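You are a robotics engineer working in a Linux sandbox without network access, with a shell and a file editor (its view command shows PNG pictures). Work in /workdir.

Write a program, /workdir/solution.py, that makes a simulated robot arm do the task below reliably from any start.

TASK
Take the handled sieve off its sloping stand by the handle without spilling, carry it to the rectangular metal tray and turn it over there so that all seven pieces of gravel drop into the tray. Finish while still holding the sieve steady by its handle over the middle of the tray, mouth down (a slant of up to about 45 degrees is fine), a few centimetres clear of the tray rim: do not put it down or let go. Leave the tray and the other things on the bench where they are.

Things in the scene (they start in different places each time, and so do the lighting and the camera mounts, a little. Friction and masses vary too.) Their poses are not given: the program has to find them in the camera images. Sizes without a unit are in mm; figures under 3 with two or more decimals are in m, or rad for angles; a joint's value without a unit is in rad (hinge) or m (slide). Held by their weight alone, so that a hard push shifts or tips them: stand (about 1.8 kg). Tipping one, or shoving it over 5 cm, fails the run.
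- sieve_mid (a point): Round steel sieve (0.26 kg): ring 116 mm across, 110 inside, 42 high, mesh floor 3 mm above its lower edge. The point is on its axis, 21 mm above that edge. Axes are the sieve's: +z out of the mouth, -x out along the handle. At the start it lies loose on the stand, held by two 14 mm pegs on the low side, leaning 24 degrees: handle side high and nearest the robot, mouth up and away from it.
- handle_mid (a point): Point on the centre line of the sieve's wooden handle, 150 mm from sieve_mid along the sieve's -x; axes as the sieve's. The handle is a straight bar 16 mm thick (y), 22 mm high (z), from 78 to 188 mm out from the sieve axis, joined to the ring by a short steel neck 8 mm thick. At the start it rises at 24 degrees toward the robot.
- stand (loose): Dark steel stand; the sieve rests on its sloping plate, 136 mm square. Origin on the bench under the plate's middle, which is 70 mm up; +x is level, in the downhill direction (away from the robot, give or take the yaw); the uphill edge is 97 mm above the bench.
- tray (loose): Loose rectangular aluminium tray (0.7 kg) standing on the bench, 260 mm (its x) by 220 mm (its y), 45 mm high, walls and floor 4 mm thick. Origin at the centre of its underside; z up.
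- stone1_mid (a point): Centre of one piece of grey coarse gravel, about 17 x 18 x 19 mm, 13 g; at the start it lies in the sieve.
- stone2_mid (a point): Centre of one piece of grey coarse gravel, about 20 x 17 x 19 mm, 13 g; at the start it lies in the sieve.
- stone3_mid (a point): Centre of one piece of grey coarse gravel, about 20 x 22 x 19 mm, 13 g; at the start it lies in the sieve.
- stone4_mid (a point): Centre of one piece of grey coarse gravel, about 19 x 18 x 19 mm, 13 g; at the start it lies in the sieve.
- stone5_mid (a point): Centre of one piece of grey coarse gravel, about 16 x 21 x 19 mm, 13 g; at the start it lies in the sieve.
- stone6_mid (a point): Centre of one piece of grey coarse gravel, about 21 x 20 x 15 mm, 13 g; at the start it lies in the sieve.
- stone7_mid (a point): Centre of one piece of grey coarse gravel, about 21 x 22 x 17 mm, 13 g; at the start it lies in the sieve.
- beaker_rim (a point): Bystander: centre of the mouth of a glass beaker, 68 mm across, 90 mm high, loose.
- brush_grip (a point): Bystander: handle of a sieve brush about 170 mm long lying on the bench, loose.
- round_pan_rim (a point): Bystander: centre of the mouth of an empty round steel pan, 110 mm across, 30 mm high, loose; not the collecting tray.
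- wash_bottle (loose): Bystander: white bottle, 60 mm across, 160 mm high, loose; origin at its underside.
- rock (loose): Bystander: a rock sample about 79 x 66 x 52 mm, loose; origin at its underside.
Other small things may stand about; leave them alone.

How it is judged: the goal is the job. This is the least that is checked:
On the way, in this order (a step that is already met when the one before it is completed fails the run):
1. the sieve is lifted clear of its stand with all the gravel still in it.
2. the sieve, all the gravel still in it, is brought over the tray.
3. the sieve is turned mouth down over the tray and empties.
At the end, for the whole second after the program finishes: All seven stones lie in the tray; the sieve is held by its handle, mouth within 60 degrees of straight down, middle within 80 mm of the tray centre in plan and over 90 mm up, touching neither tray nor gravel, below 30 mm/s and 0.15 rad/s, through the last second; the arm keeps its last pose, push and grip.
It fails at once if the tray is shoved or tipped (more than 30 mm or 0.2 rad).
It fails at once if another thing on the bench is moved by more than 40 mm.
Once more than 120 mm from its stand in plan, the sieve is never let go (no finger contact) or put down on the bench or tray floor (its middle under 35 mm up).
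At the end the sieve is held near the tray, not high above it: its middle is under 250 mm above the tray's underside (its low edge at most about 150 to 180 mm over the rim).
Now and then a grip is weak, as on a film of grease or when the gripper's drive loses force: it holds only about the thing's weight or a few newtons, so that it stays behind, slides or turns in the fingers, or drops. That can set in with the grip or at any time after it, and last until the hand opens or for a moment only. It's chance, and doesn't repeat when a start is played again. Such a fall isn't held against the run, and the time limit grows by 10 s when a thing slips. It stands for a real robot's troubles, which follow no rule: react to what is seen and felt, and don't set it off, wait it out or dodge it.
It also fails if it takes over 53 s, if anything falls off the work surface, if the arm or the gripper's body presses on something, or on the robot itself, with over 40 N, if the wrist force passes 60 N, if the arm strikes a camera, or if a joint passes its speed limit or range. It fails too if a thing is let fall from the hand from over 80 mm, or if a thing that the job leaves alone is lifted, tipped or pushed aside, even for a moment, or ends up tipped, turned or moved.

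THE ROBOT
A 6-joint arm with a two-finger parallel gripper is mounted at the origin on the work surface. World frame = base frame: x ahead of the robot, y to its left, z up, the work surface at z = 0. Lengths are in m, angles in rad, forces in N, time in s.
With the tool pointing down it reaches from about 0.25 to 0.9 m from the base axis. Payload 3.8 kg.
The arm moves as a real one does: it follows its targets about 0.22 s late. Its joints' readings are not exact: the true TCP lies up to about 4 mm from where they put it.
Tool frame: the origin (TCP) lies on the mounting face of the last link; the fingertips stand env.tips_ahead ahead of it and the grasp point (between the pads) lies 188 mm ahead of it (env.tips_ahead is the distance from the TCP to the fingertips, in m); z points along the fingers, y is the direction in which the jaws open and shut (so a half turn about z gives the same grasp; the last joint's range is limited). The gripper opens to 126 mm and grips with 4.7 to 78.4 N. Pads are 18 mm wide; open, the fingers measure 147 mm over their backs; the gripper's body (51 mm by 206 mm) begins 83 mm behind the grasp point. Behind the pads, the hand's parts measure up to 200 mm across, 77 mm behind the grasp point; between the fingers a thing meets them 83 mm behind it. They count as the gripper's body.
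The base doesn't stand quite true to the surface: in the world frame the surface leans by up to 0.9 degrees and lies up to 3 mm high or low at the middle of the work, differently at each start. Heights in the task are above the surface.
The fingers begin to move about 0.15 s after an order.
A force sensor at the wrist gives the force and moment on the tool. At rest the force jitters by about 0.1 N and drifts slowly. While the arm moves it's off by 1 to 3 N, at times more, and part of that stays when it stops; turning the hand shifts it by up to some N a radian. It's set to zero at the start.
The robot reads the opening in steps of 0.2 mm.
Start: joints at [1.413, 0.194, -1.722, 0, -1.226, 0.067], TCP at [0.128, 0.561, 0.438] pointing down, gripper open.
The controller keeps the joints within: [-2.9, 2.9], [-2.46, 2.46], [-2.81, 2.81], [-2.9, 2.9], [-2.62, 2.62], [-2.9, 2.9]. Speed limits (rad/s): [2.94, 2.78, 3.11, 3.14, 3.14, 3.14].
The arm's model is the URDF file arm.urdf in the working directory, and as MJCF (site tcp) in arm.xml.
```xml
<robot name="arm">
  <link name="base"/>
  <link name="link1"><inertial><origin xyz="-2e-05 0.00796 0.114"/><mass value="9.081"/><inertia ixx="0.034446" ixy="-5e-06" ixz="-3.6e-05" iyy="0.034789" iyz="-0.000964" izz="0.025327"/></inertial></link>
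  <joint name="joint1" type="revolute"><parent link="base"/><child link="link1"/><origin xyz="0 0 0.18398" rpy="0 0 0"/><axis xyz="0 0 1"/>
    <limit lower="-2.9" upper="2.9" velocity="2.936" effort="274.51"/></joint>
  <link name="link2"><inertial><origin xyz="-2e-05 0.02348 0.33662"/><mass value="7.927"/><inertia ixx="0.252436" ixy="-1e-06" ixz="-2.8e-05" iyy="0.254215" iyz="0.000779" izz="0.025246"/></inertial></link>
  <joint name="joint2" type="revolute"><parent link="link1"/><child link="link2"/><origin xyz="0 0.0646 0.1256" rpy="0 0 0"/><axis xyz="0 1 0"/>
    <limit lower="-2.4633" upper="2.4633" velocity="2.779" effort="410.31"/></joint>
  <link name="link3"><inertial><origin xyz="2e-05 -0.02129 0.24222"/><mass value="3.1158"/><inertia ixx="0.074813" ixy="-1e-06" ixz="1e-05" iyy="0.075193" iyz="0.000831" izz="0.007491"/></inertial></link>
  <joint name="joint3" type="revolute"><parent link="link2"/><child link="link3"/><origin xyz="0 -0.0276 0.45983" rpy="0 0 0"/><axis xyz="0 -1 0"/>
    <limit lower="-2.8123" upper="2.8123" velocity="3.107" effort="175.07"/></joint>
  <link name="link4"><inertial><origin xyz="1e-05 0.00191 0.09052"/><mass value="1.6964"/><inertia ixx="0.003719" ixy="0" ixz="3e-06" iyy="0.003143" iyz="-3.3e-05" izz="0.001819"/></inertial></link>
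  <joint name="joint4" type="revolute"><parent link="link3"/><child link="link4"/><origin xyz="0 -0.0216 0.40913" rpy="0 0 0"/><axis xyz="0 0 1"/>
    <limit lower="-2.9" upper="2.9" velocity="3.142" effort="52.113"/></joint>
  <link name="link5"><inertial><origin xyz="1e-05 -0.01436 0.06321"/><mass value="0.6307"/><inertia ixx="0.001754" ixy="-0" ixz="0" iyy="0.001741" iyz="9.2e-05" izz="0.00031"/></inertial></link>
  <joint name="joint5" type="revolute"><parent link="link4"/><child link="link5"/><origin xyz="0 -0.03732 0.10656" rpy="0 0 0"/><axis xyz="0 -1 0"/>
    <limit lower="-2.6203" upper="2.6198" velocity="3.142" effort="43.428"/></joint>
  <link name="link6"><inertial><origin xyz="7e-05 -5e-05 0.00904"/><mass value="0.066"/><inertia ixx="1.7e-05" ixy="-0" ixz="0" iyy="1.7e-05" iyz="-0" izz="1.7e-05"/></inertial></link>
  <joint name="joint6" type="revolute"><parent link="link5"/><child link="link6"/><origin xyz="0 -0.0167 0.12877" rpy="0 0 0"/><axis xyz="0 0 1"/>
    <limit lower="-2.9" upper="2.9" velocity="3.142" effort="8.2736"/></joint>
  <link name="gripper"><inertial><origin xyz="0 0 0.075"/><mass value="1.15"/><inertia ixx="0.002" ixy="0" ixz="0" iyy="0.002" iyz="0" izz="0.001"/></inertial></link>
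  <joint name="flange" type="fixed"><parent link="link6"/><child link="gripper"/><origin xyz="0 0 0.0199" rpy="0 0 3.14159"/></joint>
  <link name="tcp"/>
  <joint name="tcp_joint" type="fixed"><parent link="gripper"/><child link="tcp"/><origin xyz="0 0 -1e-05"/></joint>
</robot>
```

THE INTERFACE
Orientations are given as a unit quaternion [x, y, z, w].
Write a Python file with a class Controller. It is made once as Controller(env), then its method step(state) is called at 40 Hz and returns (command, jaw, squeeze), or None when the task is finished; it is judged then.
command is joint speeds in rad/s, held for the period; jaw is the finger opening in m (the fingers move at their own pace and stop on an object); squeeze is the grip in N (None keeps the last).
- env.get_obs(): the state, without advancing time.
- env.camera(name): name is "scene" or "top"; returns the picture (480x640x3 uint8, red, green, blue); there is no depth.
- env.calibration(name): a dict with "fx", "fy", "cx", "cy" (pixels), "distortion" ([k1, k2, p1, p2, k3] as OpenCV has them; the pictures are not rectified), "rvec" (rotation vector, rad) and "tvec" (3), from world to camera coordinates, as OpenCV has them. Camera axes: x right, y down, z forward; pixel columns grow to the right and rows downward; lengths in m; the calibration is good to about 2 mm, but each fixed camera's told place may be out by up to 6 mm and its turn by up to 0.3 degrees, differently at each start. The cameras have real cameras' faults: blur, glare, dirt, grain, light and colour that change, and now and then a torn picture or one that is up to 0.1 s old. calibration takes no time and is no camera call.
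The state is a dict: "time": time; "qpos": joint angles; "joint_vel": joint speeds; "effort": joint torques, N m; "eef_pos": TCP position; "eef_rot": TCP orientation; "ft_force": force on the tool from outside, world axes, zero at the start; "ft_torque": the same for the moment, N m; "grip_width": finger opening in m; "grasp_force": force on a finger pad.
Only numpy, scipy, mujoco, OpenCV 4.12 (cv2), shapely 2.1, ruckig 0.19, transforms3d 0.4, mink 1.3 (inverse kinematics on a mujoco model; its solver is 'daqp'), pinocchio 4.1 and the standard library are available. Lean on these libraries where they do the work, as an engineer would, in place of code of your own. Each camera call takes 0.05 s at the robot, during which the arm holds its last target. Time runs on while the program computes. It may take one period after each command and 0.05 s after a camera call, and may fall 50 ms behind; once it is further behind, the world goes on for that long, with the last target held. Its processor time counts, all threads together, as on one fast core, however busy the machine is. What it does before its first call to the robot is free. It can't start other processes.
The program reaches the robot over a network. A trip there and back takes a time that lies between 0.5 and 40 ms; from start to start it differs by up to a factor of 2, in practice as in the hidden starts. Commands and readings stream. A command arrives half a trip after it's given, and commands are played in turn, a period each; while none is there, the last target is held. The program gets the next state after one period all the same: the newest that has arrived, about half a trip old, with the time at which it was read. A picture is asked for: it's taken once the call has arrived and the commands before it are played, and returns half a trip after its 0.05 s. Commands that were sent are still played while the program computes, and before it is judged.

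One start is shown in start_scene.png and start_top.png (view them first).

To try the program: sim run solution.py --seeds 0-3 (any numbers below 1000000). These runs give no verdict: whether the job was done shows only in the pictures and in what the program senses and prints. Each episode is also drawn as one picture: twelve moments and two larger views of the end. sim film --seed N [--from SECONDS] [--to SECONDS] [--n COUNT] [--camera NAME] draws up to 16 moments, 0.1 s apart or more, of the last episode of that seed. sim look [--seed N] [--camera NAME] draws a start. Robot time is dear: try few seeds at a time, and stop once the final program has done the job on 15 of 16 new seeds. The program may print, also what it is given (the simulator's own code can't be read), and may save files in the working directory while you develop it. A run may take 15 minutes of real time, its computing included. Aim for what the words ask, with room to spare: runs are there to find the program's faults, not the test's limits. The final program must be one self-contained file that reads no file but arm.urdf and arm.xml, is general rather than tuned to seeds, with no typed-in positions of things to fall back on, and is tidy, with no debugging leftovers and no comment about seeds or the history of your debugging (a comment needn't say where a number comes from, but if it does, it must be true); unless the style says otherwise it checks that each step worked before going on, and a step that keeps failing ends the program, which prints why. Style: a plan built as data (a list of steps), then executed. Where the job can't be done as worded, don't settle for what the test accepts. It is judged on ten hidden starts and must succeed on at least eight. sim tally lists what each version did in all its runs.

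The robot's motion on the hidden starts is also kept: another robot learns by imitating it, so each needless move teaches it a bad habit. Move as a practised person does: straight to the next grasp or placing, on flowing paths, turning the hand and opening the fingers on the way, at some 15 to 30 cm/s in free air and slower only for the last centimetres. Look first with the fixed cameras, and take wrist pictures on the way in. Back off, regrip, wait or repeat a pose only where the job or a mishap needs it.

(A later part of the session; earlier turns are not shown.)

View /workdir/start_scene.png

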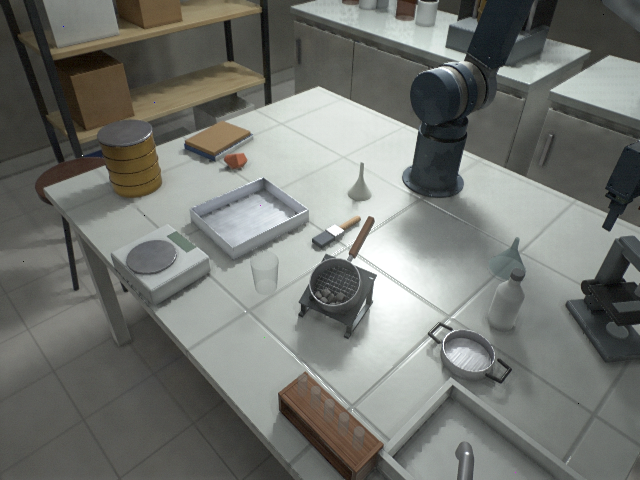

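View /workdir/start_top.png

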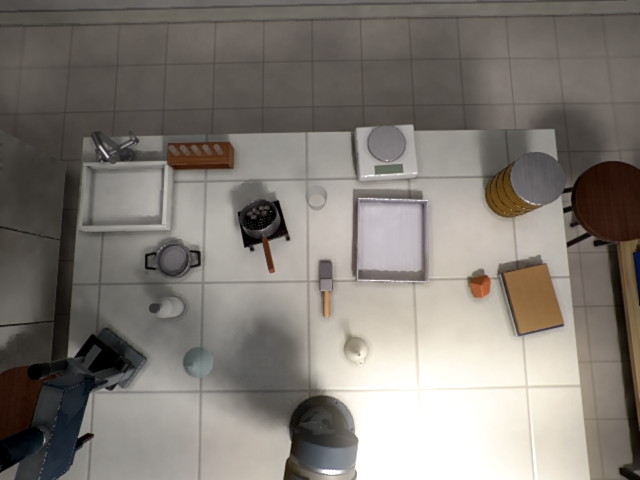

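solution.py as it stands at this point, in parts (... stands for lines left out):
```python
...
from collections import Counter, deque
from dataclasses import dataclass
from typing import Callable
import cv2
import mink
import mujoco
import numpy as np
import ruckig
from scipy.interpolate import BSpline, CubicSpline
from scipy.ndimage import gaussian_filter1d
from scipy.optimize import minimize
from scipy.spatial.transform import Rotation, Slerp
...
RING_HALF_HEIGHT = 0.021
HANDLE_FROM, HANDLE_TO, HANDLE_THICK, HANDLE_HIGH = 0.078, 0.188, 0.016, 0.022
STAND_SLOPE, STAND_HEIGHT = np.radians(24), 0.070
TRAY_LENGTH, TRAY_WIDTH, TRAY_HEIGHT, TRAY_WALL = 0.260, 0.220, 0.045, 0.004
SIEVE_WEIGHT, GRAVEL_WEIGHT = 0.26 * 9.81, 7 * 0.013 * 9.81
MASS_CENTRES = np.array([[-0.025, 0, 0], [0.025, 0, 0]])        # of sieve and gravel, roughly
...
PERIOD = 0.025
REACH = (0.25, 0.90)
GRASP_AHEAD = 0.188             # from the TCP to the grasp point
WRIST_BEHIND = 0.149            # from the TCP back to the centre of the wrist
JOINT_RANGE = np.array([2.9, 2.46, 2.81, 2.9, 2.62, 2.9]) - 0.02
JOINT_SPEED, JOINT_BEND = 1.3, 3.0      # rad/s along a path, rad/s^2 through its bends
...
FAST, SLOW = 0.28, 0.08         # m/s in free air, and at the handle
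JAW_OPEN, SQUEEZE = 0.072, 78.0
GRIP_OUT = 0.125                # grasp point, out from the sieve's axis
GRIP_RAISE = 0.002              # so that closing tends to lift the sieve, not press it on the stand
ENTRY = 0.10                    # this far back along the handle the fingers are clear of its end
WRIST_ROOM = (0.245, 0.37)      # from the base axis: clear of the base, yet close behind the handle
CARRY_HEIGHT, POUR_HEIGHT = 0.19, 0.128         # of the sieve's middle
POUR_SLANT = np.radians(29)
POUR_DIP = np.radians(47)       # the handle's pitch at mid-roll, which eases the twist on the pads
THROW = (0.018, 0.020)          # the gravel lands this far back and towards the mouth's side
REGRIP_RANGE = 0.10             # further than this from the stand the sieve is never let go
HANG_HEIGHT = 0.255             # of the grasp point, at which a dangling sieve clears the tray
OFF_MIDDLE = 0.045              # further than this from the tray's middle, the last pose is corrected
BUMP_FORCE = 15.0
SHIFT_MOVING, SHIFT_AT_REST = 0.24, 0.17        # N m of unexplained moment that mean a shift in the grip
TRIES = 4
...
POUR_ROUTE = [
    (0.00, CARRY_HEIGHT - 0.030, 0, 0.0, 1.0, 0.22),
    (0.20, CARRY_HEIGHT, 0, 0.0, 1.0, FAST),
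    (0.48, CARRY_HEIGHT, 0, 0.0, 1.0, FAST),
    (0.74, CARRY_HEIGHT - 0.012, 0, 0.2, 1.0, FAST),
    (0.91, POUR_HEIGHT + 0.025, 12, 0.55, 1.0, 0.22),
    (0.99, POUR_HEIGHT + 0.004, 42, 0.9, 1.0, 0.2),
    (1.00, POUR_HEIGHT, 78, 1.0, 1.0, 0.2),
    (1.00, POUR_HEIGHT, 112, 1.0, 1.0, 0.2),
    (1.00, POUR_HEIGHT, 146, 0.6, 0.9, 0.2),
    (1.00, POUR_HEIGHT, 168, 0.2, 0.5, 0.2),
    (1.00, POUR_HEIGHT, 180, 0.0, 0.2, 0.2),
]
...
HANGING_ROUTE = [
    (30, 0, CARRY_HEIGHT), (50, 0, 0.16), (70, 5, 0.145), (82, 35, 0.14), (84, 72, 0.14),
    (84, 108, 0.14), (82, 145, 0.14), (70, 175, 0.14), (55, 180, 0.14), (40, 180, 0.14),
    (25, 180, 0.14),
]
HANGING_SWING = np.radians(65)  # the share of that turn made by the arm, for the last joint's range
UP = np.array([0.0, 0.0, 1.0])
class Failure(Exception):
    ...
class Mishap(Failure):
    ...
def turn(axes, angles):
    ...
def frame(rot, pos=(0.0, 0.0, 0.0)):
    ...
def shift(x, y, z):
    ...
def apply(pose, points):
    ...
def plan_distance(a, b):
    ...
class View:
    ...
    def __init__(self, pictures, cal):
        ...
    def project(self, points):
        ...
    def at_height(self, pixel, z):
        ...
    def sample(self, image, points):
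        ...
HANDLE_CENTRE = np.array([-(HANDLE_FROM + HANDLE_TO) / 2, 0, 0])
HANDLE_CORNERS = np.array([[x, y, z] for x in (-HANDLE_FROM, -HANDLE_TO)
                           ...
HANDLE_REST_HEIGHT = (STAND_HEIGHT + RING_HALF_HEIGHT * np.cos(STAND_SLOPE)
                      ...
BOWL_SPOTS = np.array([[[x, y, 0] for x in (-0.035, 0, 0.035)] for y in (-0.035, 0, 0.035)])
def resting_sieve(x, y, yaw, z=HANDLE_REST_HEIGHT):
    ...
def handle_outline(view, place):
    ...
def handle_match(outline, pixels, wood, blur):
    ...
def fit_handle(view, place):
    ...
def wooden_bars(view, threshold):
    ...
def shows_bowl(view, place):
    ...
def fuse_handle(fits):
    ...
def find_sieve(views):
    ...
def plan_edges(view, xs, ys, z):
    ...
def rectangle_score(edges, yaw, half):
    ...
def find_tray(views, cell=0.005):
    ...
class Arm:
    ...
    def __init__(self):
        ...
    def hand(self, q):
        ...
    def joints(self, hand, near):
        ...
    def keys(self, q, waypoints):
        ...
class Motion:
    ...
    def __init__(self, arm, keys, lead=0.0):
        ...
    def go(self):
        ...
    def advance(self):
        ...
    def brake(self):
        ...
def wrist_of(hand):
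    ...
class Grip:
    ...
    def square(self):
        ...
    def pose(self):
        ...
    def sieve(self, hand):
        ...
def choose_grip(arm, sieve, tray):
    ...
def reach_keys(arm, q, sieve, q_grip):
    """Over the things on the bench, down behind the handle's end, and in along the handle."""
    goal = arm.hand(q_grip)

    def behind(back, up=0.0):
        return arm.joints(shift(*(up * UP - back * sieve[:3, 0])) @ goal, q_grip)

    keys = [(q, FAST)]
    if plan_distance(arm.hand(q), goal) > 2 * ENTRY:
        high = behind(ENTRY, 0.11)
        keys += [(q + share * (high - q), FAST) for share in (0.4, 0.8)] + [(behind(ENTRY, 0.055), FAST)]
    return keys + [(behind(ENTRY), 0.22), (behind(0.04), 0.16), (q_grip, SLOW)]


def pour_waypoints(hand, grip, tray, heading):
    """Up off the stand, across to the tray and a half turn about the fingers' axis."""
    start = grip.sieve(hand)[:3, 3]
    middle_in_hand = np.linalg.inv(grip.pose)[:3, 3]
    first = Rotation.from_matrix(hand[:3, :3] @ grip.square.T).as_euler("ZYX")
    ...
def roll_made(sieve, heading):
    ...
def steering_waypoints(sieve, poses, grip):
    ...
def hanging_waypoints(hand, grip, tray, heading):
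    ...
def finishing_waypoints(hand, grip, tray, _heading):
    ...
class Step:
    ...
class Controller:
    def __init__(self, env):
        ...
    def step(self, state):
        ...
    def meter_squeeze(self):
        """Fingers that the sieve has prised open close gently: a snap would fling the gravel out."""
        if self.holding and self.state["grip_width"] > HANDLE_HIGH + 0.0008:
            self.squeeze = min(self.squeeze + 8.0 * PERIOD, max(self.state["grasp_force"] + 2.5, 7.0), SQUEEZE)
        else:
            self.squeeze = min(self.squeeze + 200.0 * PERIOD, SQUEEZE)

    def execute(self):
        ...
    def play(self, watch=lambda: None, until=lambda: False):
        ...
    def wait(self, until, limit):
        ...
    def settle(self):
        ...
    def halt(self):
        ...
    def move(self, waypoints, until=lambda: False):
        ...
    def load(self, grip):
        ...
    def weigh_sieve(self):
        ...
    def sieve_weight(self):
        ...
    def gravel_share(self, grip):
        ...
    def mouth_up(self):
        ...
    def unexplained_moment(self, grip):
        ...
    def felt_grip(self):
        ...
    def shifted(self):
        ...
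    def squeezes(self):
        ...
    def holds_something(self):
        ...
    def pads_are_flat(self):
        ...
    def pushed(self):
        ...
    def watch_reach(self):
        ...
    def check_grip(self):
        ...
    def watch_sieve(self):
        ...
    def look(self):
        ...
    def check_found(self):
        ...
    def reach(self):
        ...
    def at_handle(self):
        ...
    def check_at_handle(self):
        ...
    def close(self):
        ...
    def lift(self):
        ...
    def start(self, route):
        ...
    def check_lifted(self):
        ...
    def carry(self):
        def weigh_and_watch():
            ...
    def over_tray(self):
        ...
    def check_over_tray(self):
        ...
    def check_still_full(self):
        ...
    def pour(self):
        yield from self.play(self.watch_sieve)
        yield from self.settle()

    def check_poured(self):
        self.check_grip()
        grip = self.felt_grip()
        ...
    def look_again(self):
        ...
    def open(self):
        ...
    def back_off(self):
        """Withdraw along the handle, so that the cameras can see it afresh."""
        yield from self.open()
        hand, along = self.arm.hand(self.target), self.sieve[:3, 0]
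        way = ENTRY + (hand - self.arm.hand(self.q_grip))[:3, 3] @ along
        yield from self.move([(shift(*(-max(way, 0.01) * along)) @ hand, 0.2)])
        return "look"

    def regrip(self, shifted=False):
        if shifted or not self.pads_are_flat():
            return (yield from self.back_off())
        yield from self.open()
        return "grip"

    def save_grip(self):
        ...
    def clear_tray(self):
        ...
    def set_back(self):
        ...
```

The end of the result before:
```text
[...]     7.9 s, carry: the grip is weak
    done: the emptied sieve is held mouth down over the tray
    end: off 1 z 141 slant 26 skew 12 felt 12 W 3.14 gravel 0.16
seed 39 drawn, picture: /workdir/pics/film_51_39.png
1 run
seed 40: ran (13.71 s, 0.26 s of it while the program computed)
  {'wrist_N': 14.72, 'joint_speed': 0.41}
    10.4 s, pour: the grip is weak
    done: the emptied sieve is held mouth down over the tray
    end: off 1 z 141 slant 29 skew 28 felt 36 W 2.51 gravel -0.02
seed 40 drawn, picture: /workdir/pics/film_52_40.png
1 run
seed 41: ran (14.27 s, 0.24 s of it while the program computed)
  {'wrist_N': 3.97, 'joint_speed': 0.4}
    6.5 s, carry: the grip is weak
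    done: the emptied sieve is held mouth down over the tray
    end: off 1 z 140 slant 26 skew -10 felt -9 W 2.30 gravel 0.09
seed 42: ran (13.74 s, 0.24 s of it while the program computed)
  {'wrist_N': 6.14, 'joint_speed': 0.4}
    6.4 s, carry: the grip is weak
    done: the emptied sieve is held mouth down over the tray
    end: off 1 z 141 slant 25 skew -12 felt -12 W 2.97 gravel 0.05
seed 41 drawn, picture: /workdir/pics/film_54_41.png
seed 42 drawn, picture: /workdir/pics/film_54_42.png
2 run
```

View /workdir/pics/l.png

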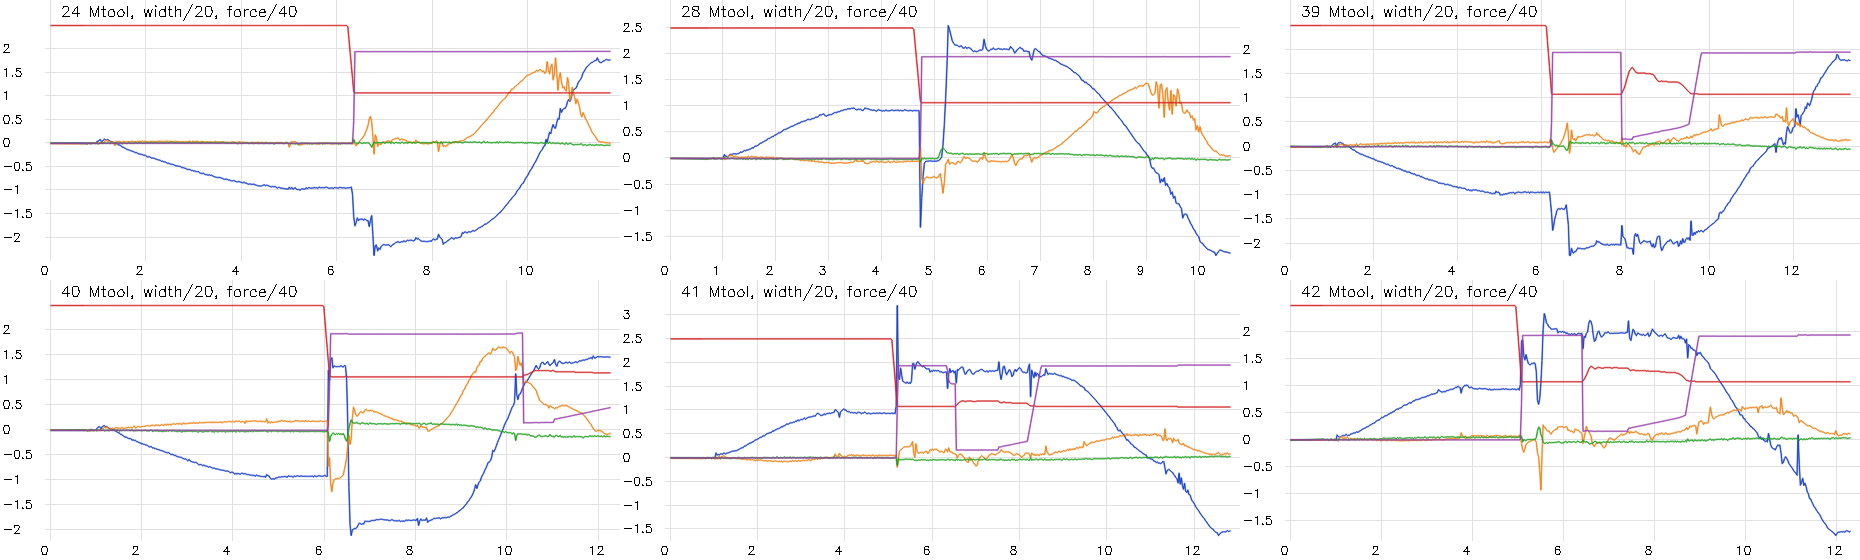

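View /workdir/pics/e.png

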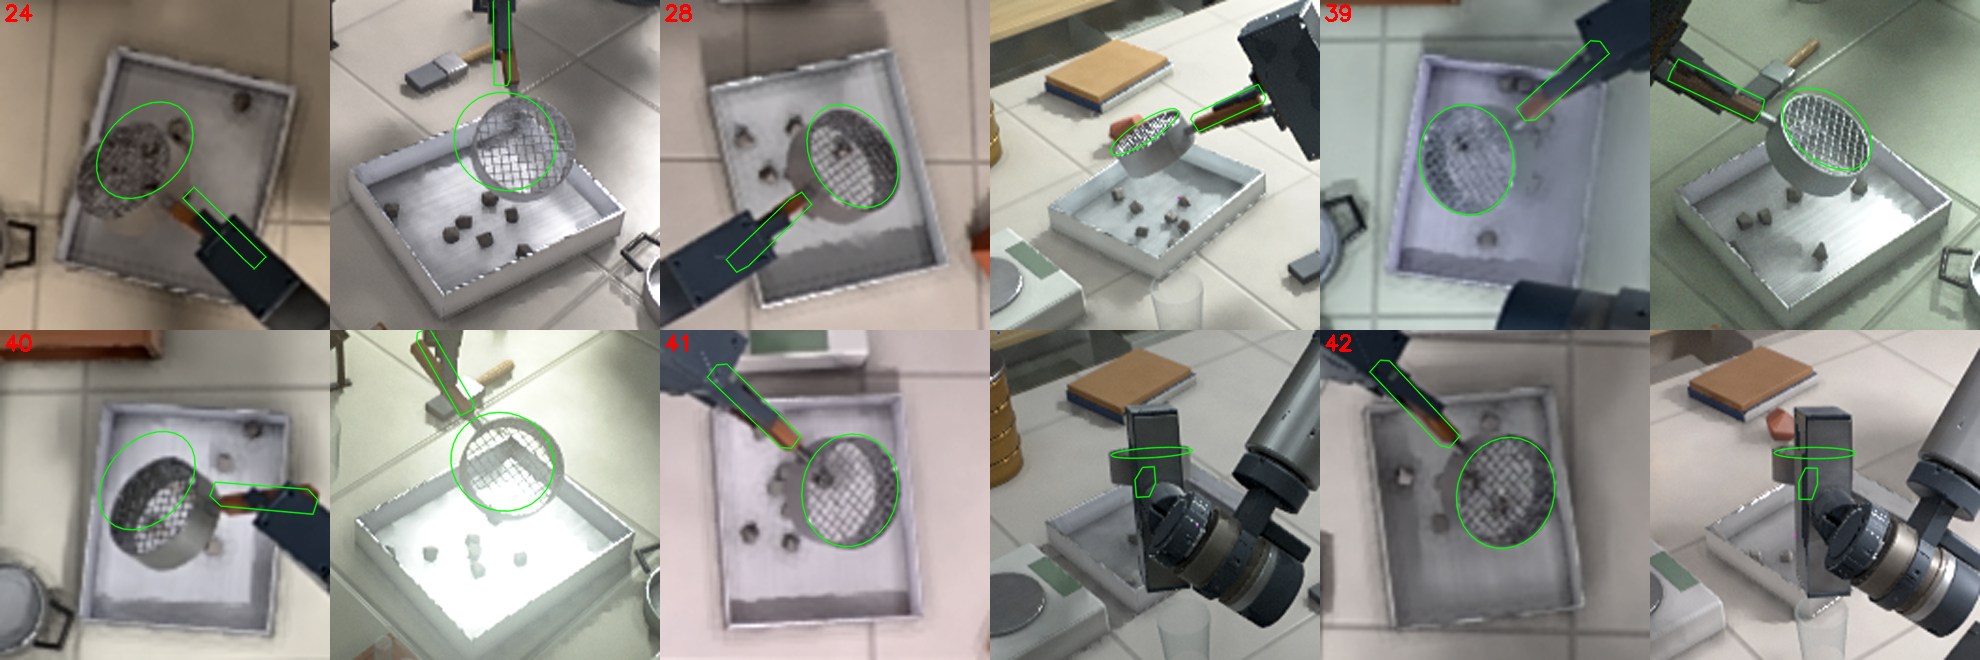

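```bash
cd /workdir; python - <<'E'
import pickle,numpy as np
from solution import *
A=Arm();np.set_printoptions(precision=0,suppress=True,linewidth=220)
for f in ['024407','165571','s020','s021','s022','s023','s029','s031']:
    log=pickle.load(open(f'logs/{f}.pkl','rb'))[0]
    e=max(i for i in range(1,len(log)) if np.abs(log[i]['cmd']-log[i-1]['cmd']).max()>1e-9)
    v=[np.linalg.norm(apply(A.hand(l['qpos']+1e-3*l['joint_vel']),np.array([0,0,.13]))-apply(A.hand(l['qpos']),np.array([0,0,.13])))*1e6 for l in log[e:]]
    s=next(i for i,l in enumerate(log[e:]) if np.abs(l['cmd']-l['qpos']).max()<.006)
    print(f,'settled at',s,np.array(v))
s=open('solution.py').read()
def rep(a,b):
    global s
    assert s.count(a)==1,a
    s=s.replace(a,b)
rep('''    keys = [(q, FAST)]
    if plan_distance(arm.hand(q), goal) > 2 * ENTRY:
        high = behind(ENTRY, 0.11)
        keys += [(q + share * (high - q), FAST) for share in (0.4, 0.8)] + [(behind(ENTRY, 0.055), FAST)]
    return''','''    keys = [(q, FAST)]
    if plan_distance(arm.hand(q), goal) > 2 * ENTRY:
        high = behind(ENTRY, 0.11)
        keys += [(q + share * (high - q), FAST) for share in (0.4, 0.8)] + [(behind(ENTRY, 0.055), FAST)]
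    else:
        keys.append(((q + behind(ENTRY)) / 2, FAST))
    return''')
rep('''        yield from self.open()
        hand, along''','''        if self.holds_something():
            yield from self.open()
        hand, along''')
rep('''@ hand, 0.2)])
        return "look"''','''@ hand, 0.2)])
        yield from self.open()
        return "look"''')
rep("self.squeeze + 8.0 * PERIOD","self.squeeze + 10.0 * PERIOD")
rep('''        yield from self.play(self.watch_sieve)
        yield from self.settle()
''','''        yield from self.play(self.watch_sieve)
        yield from self.wait(lambda: self.squeeze == SQUEEZE, 1.5)
        yield from self.settle()
        for _ in range(self.recent.maxlen):     # the last weighing is made at rest
            yield self.target
''')
open('solution.py','w').write(s)
E
awk 'length>115{print FILENAME": "FNR": "length}' solution.py; sed -n '/^# -* the job/,$p' solution.py
```

```text
024407 settled at 12 [ 1.  3.  3. 11. 24. 29. 26. 22. 19. 16. 20. 18. 15. 16. 12. 10. 10.  9.  6.  4.  5.  5.  3.  3.  5.  3.  1.  2.  2.  2.  1.  1.  6. 11.  9. 12.  5.  6.  7.  3.  3.]
165571 settled at 13 [28. 23. 18. 10.  4.  1.  6. 10. 15. 17. 19. 19. 16. 14. 12. 12. 12.  9.  7.  7.  5.  4.  3.  1.  3.  3.  1.  2.  6.  7. 12. 11.  9.  9.  7.  3.  2.  2.  3.  3.  4.]
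s020 settled at 13 [ 3.  1.  1.  1.  1. 15. 16.  5.  5.  9. 12. 11. 10.  9.  9.  8.  7. 17. 12.  4.  2.  3.  1.  2.  1.]
s021 settled at 12 [ 1.  4.  2.  3. 19. 28. 25. 23. 18. 17. 18. 16. 15. 15. 11. 11. 11.  9.  8.  7.  6.  4.  2.  2.  4.]
s022 settled at 13 [ 1.  0.  3.  2.  1. 11. 18.  7.  6.  8. 11.  9. 11. 11. 10.  8. 16. 18. 18. 17. 14.  9.  8.  8.  4.]
s023 settled at 12 [ 1.  1.  3.  3. 22. 29. 25. 22. 18. 18. 17. 16. 15. 14. 12. 14. 11.  8.  7.  6.  4.  4.  2.  4.  2.]
s029 settled at 12 [ 2.  2.  2.  4.  8. 14.  9.  8. 11. 13. 14. 16. 14. 26. 23. 16. 11.  8.  4.  7.  3.  3.  2.  3.  2.]
s031 settled at 13 [ 2.  3.  3.  3.  7. 15. 11.  6. 10. 11. 13. 14. 11. 12. 14. 20. 21. 23. 21. 16. 14. 11.  9.  4.  1.]
# ------------------------------------------------------------------------------------- the job

@dataclass
class Step:
    name: str
    act: Callable       # generator of joint targets, one a period
    check: Callable     # raises if the step has not worked
    mend: Callable      # generator run after a mishap; may return the name of another step to go on from


class Controller:
    def __init__(self, env):
        self.env = env
        self.arm = Arm()
        self.state = self.hand = self.target = self.motion = None
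        self.sieve = self.tray = self.grip = self.q_grip = self.heading = None
        self.jaw, self.squeeze, self.holding = JAW_OPEN, SQUEEZE, False
        self.recent = deque(maxlen=8)   # (hand pose, wrist moment) of the last few periods
        self.hand_moment = 0.0          # the empty hand's weight times its lever from the TCP
        self.weighings = []             # of the sieve without its gravel, while it is carried
        self.shaky = False              # the grip has failed where the sieve can't be set down
        self.plan = [
            Step("look", self.look, self.check_found, self.look_again),
            Step("reach", self.reach, self.check_at_handle, self.back_off),
            Step("grip", self.close, self.check_grip, self.regrip),
            Step("lift", self.lift, self.check_lifted, self.save_grip),
            Step("carry", self.carry, self.check_over_tray, self.save_grip),
            Step("pour", self.pour, self.check_poured, self.save_grip),
        ]
        self.targets = self.execute()

    def step(self, state):
        self.state = state
        self.hand = self.arm.hand(np.asarray(state["qpos"]))
        self.recent.append((self.hand, np.asarray(state["ft_torque"])))
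        if self.target is None:
            self.target = np.array(state["qpos"])
        target = next(self.targets, None)
        if target is None:
            return None
        speeds, self.target = (target - self.target) / PERIOD, target
        self.meter_squeeze()
        return speeds, self.jaw, self.squeeze

    def meter_squeeze(self):
        """Fingers that the sieve has prised open close gently: a snap would fling the gravel out."""
        if self.holding and self.state["grip_width"] > HANDLE_HIGH + 0.0008:
            self.squeeze = min(self.squeeze + 10.0 * PERIOD, max(self.state["grasp_force"] + 2.5, 7.0), SQUEEZE)
        else:
            self.squeeze = min(self.squeeze + 200.0 * PERIOD, SQUEEZE)

    def execute(self):
        names = [step.name for step in self.plan]
        mishaps = Counter()
        index = 0
        try:
            while index < len(self.plan):
                step = self.plan[index]
                try:
                    yield from step.act()
                    step.check()
                    index += 1
                except Mishap as mishap:
                    mishaps[step.name] += 1
                    if mishaps[step.name] == TRIES:
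                        raise Failure(f"{mishap}, at the last of {TRIES} tries") from None
                    print(f"{self.state['time']:.1f} s, {step.name}: {mishap}")
                    yield from self.halt()
                    index = names.index((yield from step.mend()) or step.name)
            print("done: the emptied sieve is held mouth down over the tray")
        except Failure as failure:
            print(f"stopped at '{step.name}': {failure}")
            yield from self.halt()

    # Playing motions.

    def play(self, watch=lambda: None, until=lambda: False):
        """Go on with the current motion until a condition holds, or else to its end."""
        while not (self.motion.done or until()):
            watch()
            yield self.motion.advance()

    def wait(self, until, limit):
        for _ in range(round(limit / PERIOD)):
            if until():
                return
            yield self.target

    def settle(self):
        yield from self.wait(lambda: np.abs(self.state["qpos"] - self.target).max() < 0.006, 0.8)

    def halt(self):
        if self.motion is not None and not self.motion.done:
            self.motion.brake()
            yield from self.play()
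        yield from self.settle()

    def move(self, waypoints, until=lambda: False):
        self.motion = Motion(self.arm, self.arm.keys(self.target, waypoints))
        yield from self.play(until=until)
        yield from self.halt()

    # Feeling.

    def load(self, grip):
        """Recent means in plan: the load's weight times its lever from the TCP, and the levers
        that the sieve and the gravel have in this grip."""
        centres = apply(np.linalg.inv(grip.pose), MASS_CENTRES) + [0, 0, GRASP_AHEAD]
        rot = np.mean([hand[:3, :3] for hand, _ in self.recent], axis=0)
        moment = np.mean([moment for _, moment in self.recent], axis=0)
        felt = np.array([moment[1], -moment[0]]) - self.hand_moment * rot[:2, 2]
        return felt, *(centres @ rot[:2].T)

    def weigh_sieve(self):
        """The sieve's own weight, if all the gravel is in it."""
        felt, sieve_lever, gravel_lever = self.load(self.grip)
        return (felt - GRAVEL_WEIGHT * gravel_lever) @ sieve_lever / (sieve_lever @ sieve_lever)

    def sieve_weight(self):
        return np.median(self.weighings) if self.weighings else SIEVE_WEIGHT

    def gravel_share(self, grip):
        """How much of the gravel the sieve seems to hold."""
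        felt, sieve_lever, gravel_lever = self.load(grip)
        rest = felt - self.sieve_weight() * sieve_lever
        return rest @ gravel_lever / (gravel_lever @ gravel_lever) / GRAVEL_WEIGHT

    def mouth_up(self):
        return self.grip.sieve(self.hand)[2, 2]

    def unexplained_moment(self, grip):
        """How far the felt moment is from any that the sieve could have in this grip and at this tilt."""
        felt, sieve_lever, gravel_lever = self.load(grip)
        if self.weighings:
            least, most = float(self.mouth_up() > -0.1), float(self.mouth_up() > -0.8)
        else:
            least, most = 0.4, 2.2      # wide, since the sieve's own weight is not yet known
        gravel = GRAVEL_WEIGHT * np.clip(self.gravel_share(grip), least, most)
        return np.linalg.norm(felt - self.sieve_weight() * sieve_lever - gravel * gravel_lever)

    def felt_grip(self):
        """The grip that best explains the wrist moment, with a preference for the least slip."""
        grips = [Grip(self.grip.sense * skew, self.grip.sense) for skew in np.radians(np.arange(-30, 82, 3))]
        return min(grips, key=lambda grip: self.unexplained_moment(grip) + 0.05 * abs(grip.skew - self.grip.skew))

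    def shifted(self):
        """At rest: whether the sieve sits otherwise in the fingers than it is thought to."""
        on_stand = np.linalg.norm((self.hand - self.arm.hand(self.q_grip))[:3, 3]) < 0.02
        return not on_stand and self.unexplained_moment(self.grip) > SHIFT_AT_REST

    def squeezes(self):
        return self.state["grasp_force"] > SQUEEZE / 2

    def holds_something(self):
        return self.state["grip_width"] > HANDLE_THICK / 2

    def pads_are_flat(self):
        return abs(self.state["grip_width"] - HANDLE_HIGH) < 0.003

    def pushed(self):
        return np.linalg.norm(self.state["ft_force"]) > BUMP_FORCE

    def watch_reach(self):
        if self.pushed():
            at_handle = plan_distance(self.hand, self.arm.hand(self.q_grip)) < 1.5 * ENTRY
            raise (Mishap if at_handle else Failure)("the hand has bumped into something")

    def check_grip(self):
        if not self.holds_something():
            raise Mishap("there is nothing between the fingers")
        if self.shaky:
            return
        if not self.pads_are_flat():
            raise Mishap("the handle is askew between the fingers")
        if not self.squeezes():
            raise Mishap("the grip is weak")

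    def watch_sieve(self):
        self.check_grip()
        if self.unexplained_moment(self.grip) > SHIFT_MOVING * (1.5 if self.shaky else 1):
            raise Mishap("the sieve has shifted in the fingers")

    # The steps and their checks.

    def look(self):
        views = [View([self.env.camera(name) for _ in range(3)], self.env.calibration(name))
                 for name in ("top", "scene")]
        self.sieve = find_sieve(views)
        if self.tray is None:
            self.tray = find_tray(views)
        yield self.target

    def check_found(self):
        if plan_distance(self.sieve, self.tray) < TRAY_WIDTH / 2:
            self.tray = None
            raise Mishap("the tray is seen where the sieve is")

    def reach(self):
        self.grip, self.q_grip = choose_grip(self.arm, self.sieve, self.tray)
        self.motion = Motion(self.arm, reach_keys(self.arm, self.target, self.sieve, self.q_grip))
        yield from self.play(self.watch_reach)
        yield from self.wait(self.at_handle, 0.8)

    def at_handle(self):
        return np.linalg.norm(self.hand[:3, 3] - self.arm.hand(self.q_grip)[:3, 3]) < 0.006

    def check_at_handle(self):
        if not self.at_handle():
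            raise Mishap("the hand has not reached the handle")

    def close(self):
        self.hand_moment = np.median([np.cross(UP, hand[:3, 2]) @ moment / (hand[:2, 2] @ hand[:2, 2])
                                      for hand, moment in self.recent])
        self.jaw = 0.0
        yield from self.wait(lambda: self.pads_are_flat() and self.squeezes(), 0.9)
        self.holding = True

    def lift(self):
        rest = self.arm.hand(self.q_grip)
        if self.motion.done:
            aim = self.tray[:3, 3] - wrist_of(rest)
            self.heading = np.arctan2(aim[1], aim[0])
            self.weighings = []
            self.start(pour_waypoints)
        yield from self.play(self.check_grip, until=lambda: self.hand[2, 3] > rest[2, 3] + 0.04)

    def start(self, route):
        waypoints = route(self.arm.hand(self.target), self.grip, self.tray, self.heading)
        self.motion = Motion(self.arm, self.arm.keys(self.target, waypoints), lead=GRIP_OUT)

    def check_lifted(self):
        if not 0.6 < self.weigh_sieve() / SIEVE_WEIGHT < 1.8:
            raise Mishap("the hand does not bear the sieve's weight")

    def carry(self):
        def weigh_and_watch():
            self.watch_sieve()
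            if not self.shaky:
                self.weighings.append(self.weigh_sieve())

        yield from self.play(weigh_and_watch, until=self.over_tray)

    def over_tray(self):
        return plan_distance(self.grip.sieve(self.hand), self.tray) < 0.06

    def check_over_tray(self):
        if not self.over_tray():
            raise Mishap("the sieve has not reached the tray")
        if not self.shaky:
            self.check_still_full()

    def check_still_full(self):
        if self.pads_are_flat() and self.gravel_share(self.grip) < 0.3:
            raise Failure("the gravel has been spilt on the way")

    def pour(self):
        yield from self.play(self.watch_sieve)
        yield from self.wait(lambda: self.squeeze == SQUEEZE, 1.5)
        yield from self.settle()
        for _ in range(self.recent.maxlen):     # the last weighing is made at rest
            yield self.target

    def check_poured(self):
        self.check_grip()
        grip = self.felt_grip()
        if self.gravel_share(grip) > 0.55:
            raise Failure("the sieve still weighs as if gravel were in it")
        if plan_distance(grip.sieve(self.hand), self.tray) > OFF_MIDDLE:
            self.grip, self.shaky = grip, True
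            raise Mishap("the sieve has turned away from the middle of the tray")

    # Mending.

    def look_again(self):
        yield self.target

    def open(self):
        self.jaw, self.holding = JAW_OPEN, False
        yield from self.wait(lambda: self.state["grip_width"] > JAW_OPEN - 0.003, 1.0)

    def back_off(self):
        """Withdraw along the handle, so that the cameras can see it afresh."""
        if self.holds_something():
            yield from self.open()
        hand, along = self.arm.hand(self.target), self.sieve[:3, 0]
        way = ENTRY + (hand - self.arm.hand(self.q_grip))[:3, 3] @ along
        yield from self.move([(shift(*(-max(way, 0.01) * along)) @ hand, 0.2)])
        yield from self.open()
        return "look"

    def regrip(self, shifted=False):
        if shifted or not self.pads_are_flat():
            return (yield from self.back_off())
        yield from self.open()
        return "grip"

    def save_grip(self):
        """Go on if the grip has proved sound. If not, take the sieve anew while it is still near
        the stand, and further out keep hold of it and pour without a twist."""
        if not self.shaky:
            if self.pads_are_flat() and self.squeezes() and not self.shifted():
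                self.motion.go()
                return None
            if plan_distance(self.grip.sieve(self.hand), self.sieve) < REGRIP_RANGE:
                return (yield from self.set_back())
        self.shaky = True
        if self.holds_something() and self.shifted():
            yield from self.clear_tray()
            self.grip = self.felt_grip()
        if not self.holds_something():
            raise Failure("the sieve has fallen out of the hand")
        on_the_way = self.mouth_up() > 0.5 and not self.over_tray()
        if on_the_way:
            self.check_still_full()
        self.start(finishing_waypoints if self.mouth_up() < -0.55 else hanging_waypoints)
        return "carry" if on_the_way else "pour"

    def clear_tray(self):
        """Raise a sieve that may have swung down onto the tray, so that all its weight is felt."""
        hand = self.arm.hand(self.target)
        if abs(self.mouth_up()) < 0.8 and hand[2, 3] < HANG_HEIGHT - 0.005:
            yield from self.move([(shift(0, 0, HANG_HEIGHT - hand[2, 3]) @ hand, 0.15)])

    def set_back(self):
        if not self.holds_something():
            return (yield from self.back_off())
        shifted = not self.pads_are_flat() or self.shifted()
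        rest = self.arm.hand(self.q_grip)
        height = self.hand[2, 3] - rest[2, 3]
        above = [(shift(0, 0, share * height) @ rest, speed) for share, speed in ((0.8, 0.2), (0.3, 0.12))]
        yield from self.move(above + [(rest, 0.05)], until=self.pushed)
        return (yield from self.regrip(shifted))
```

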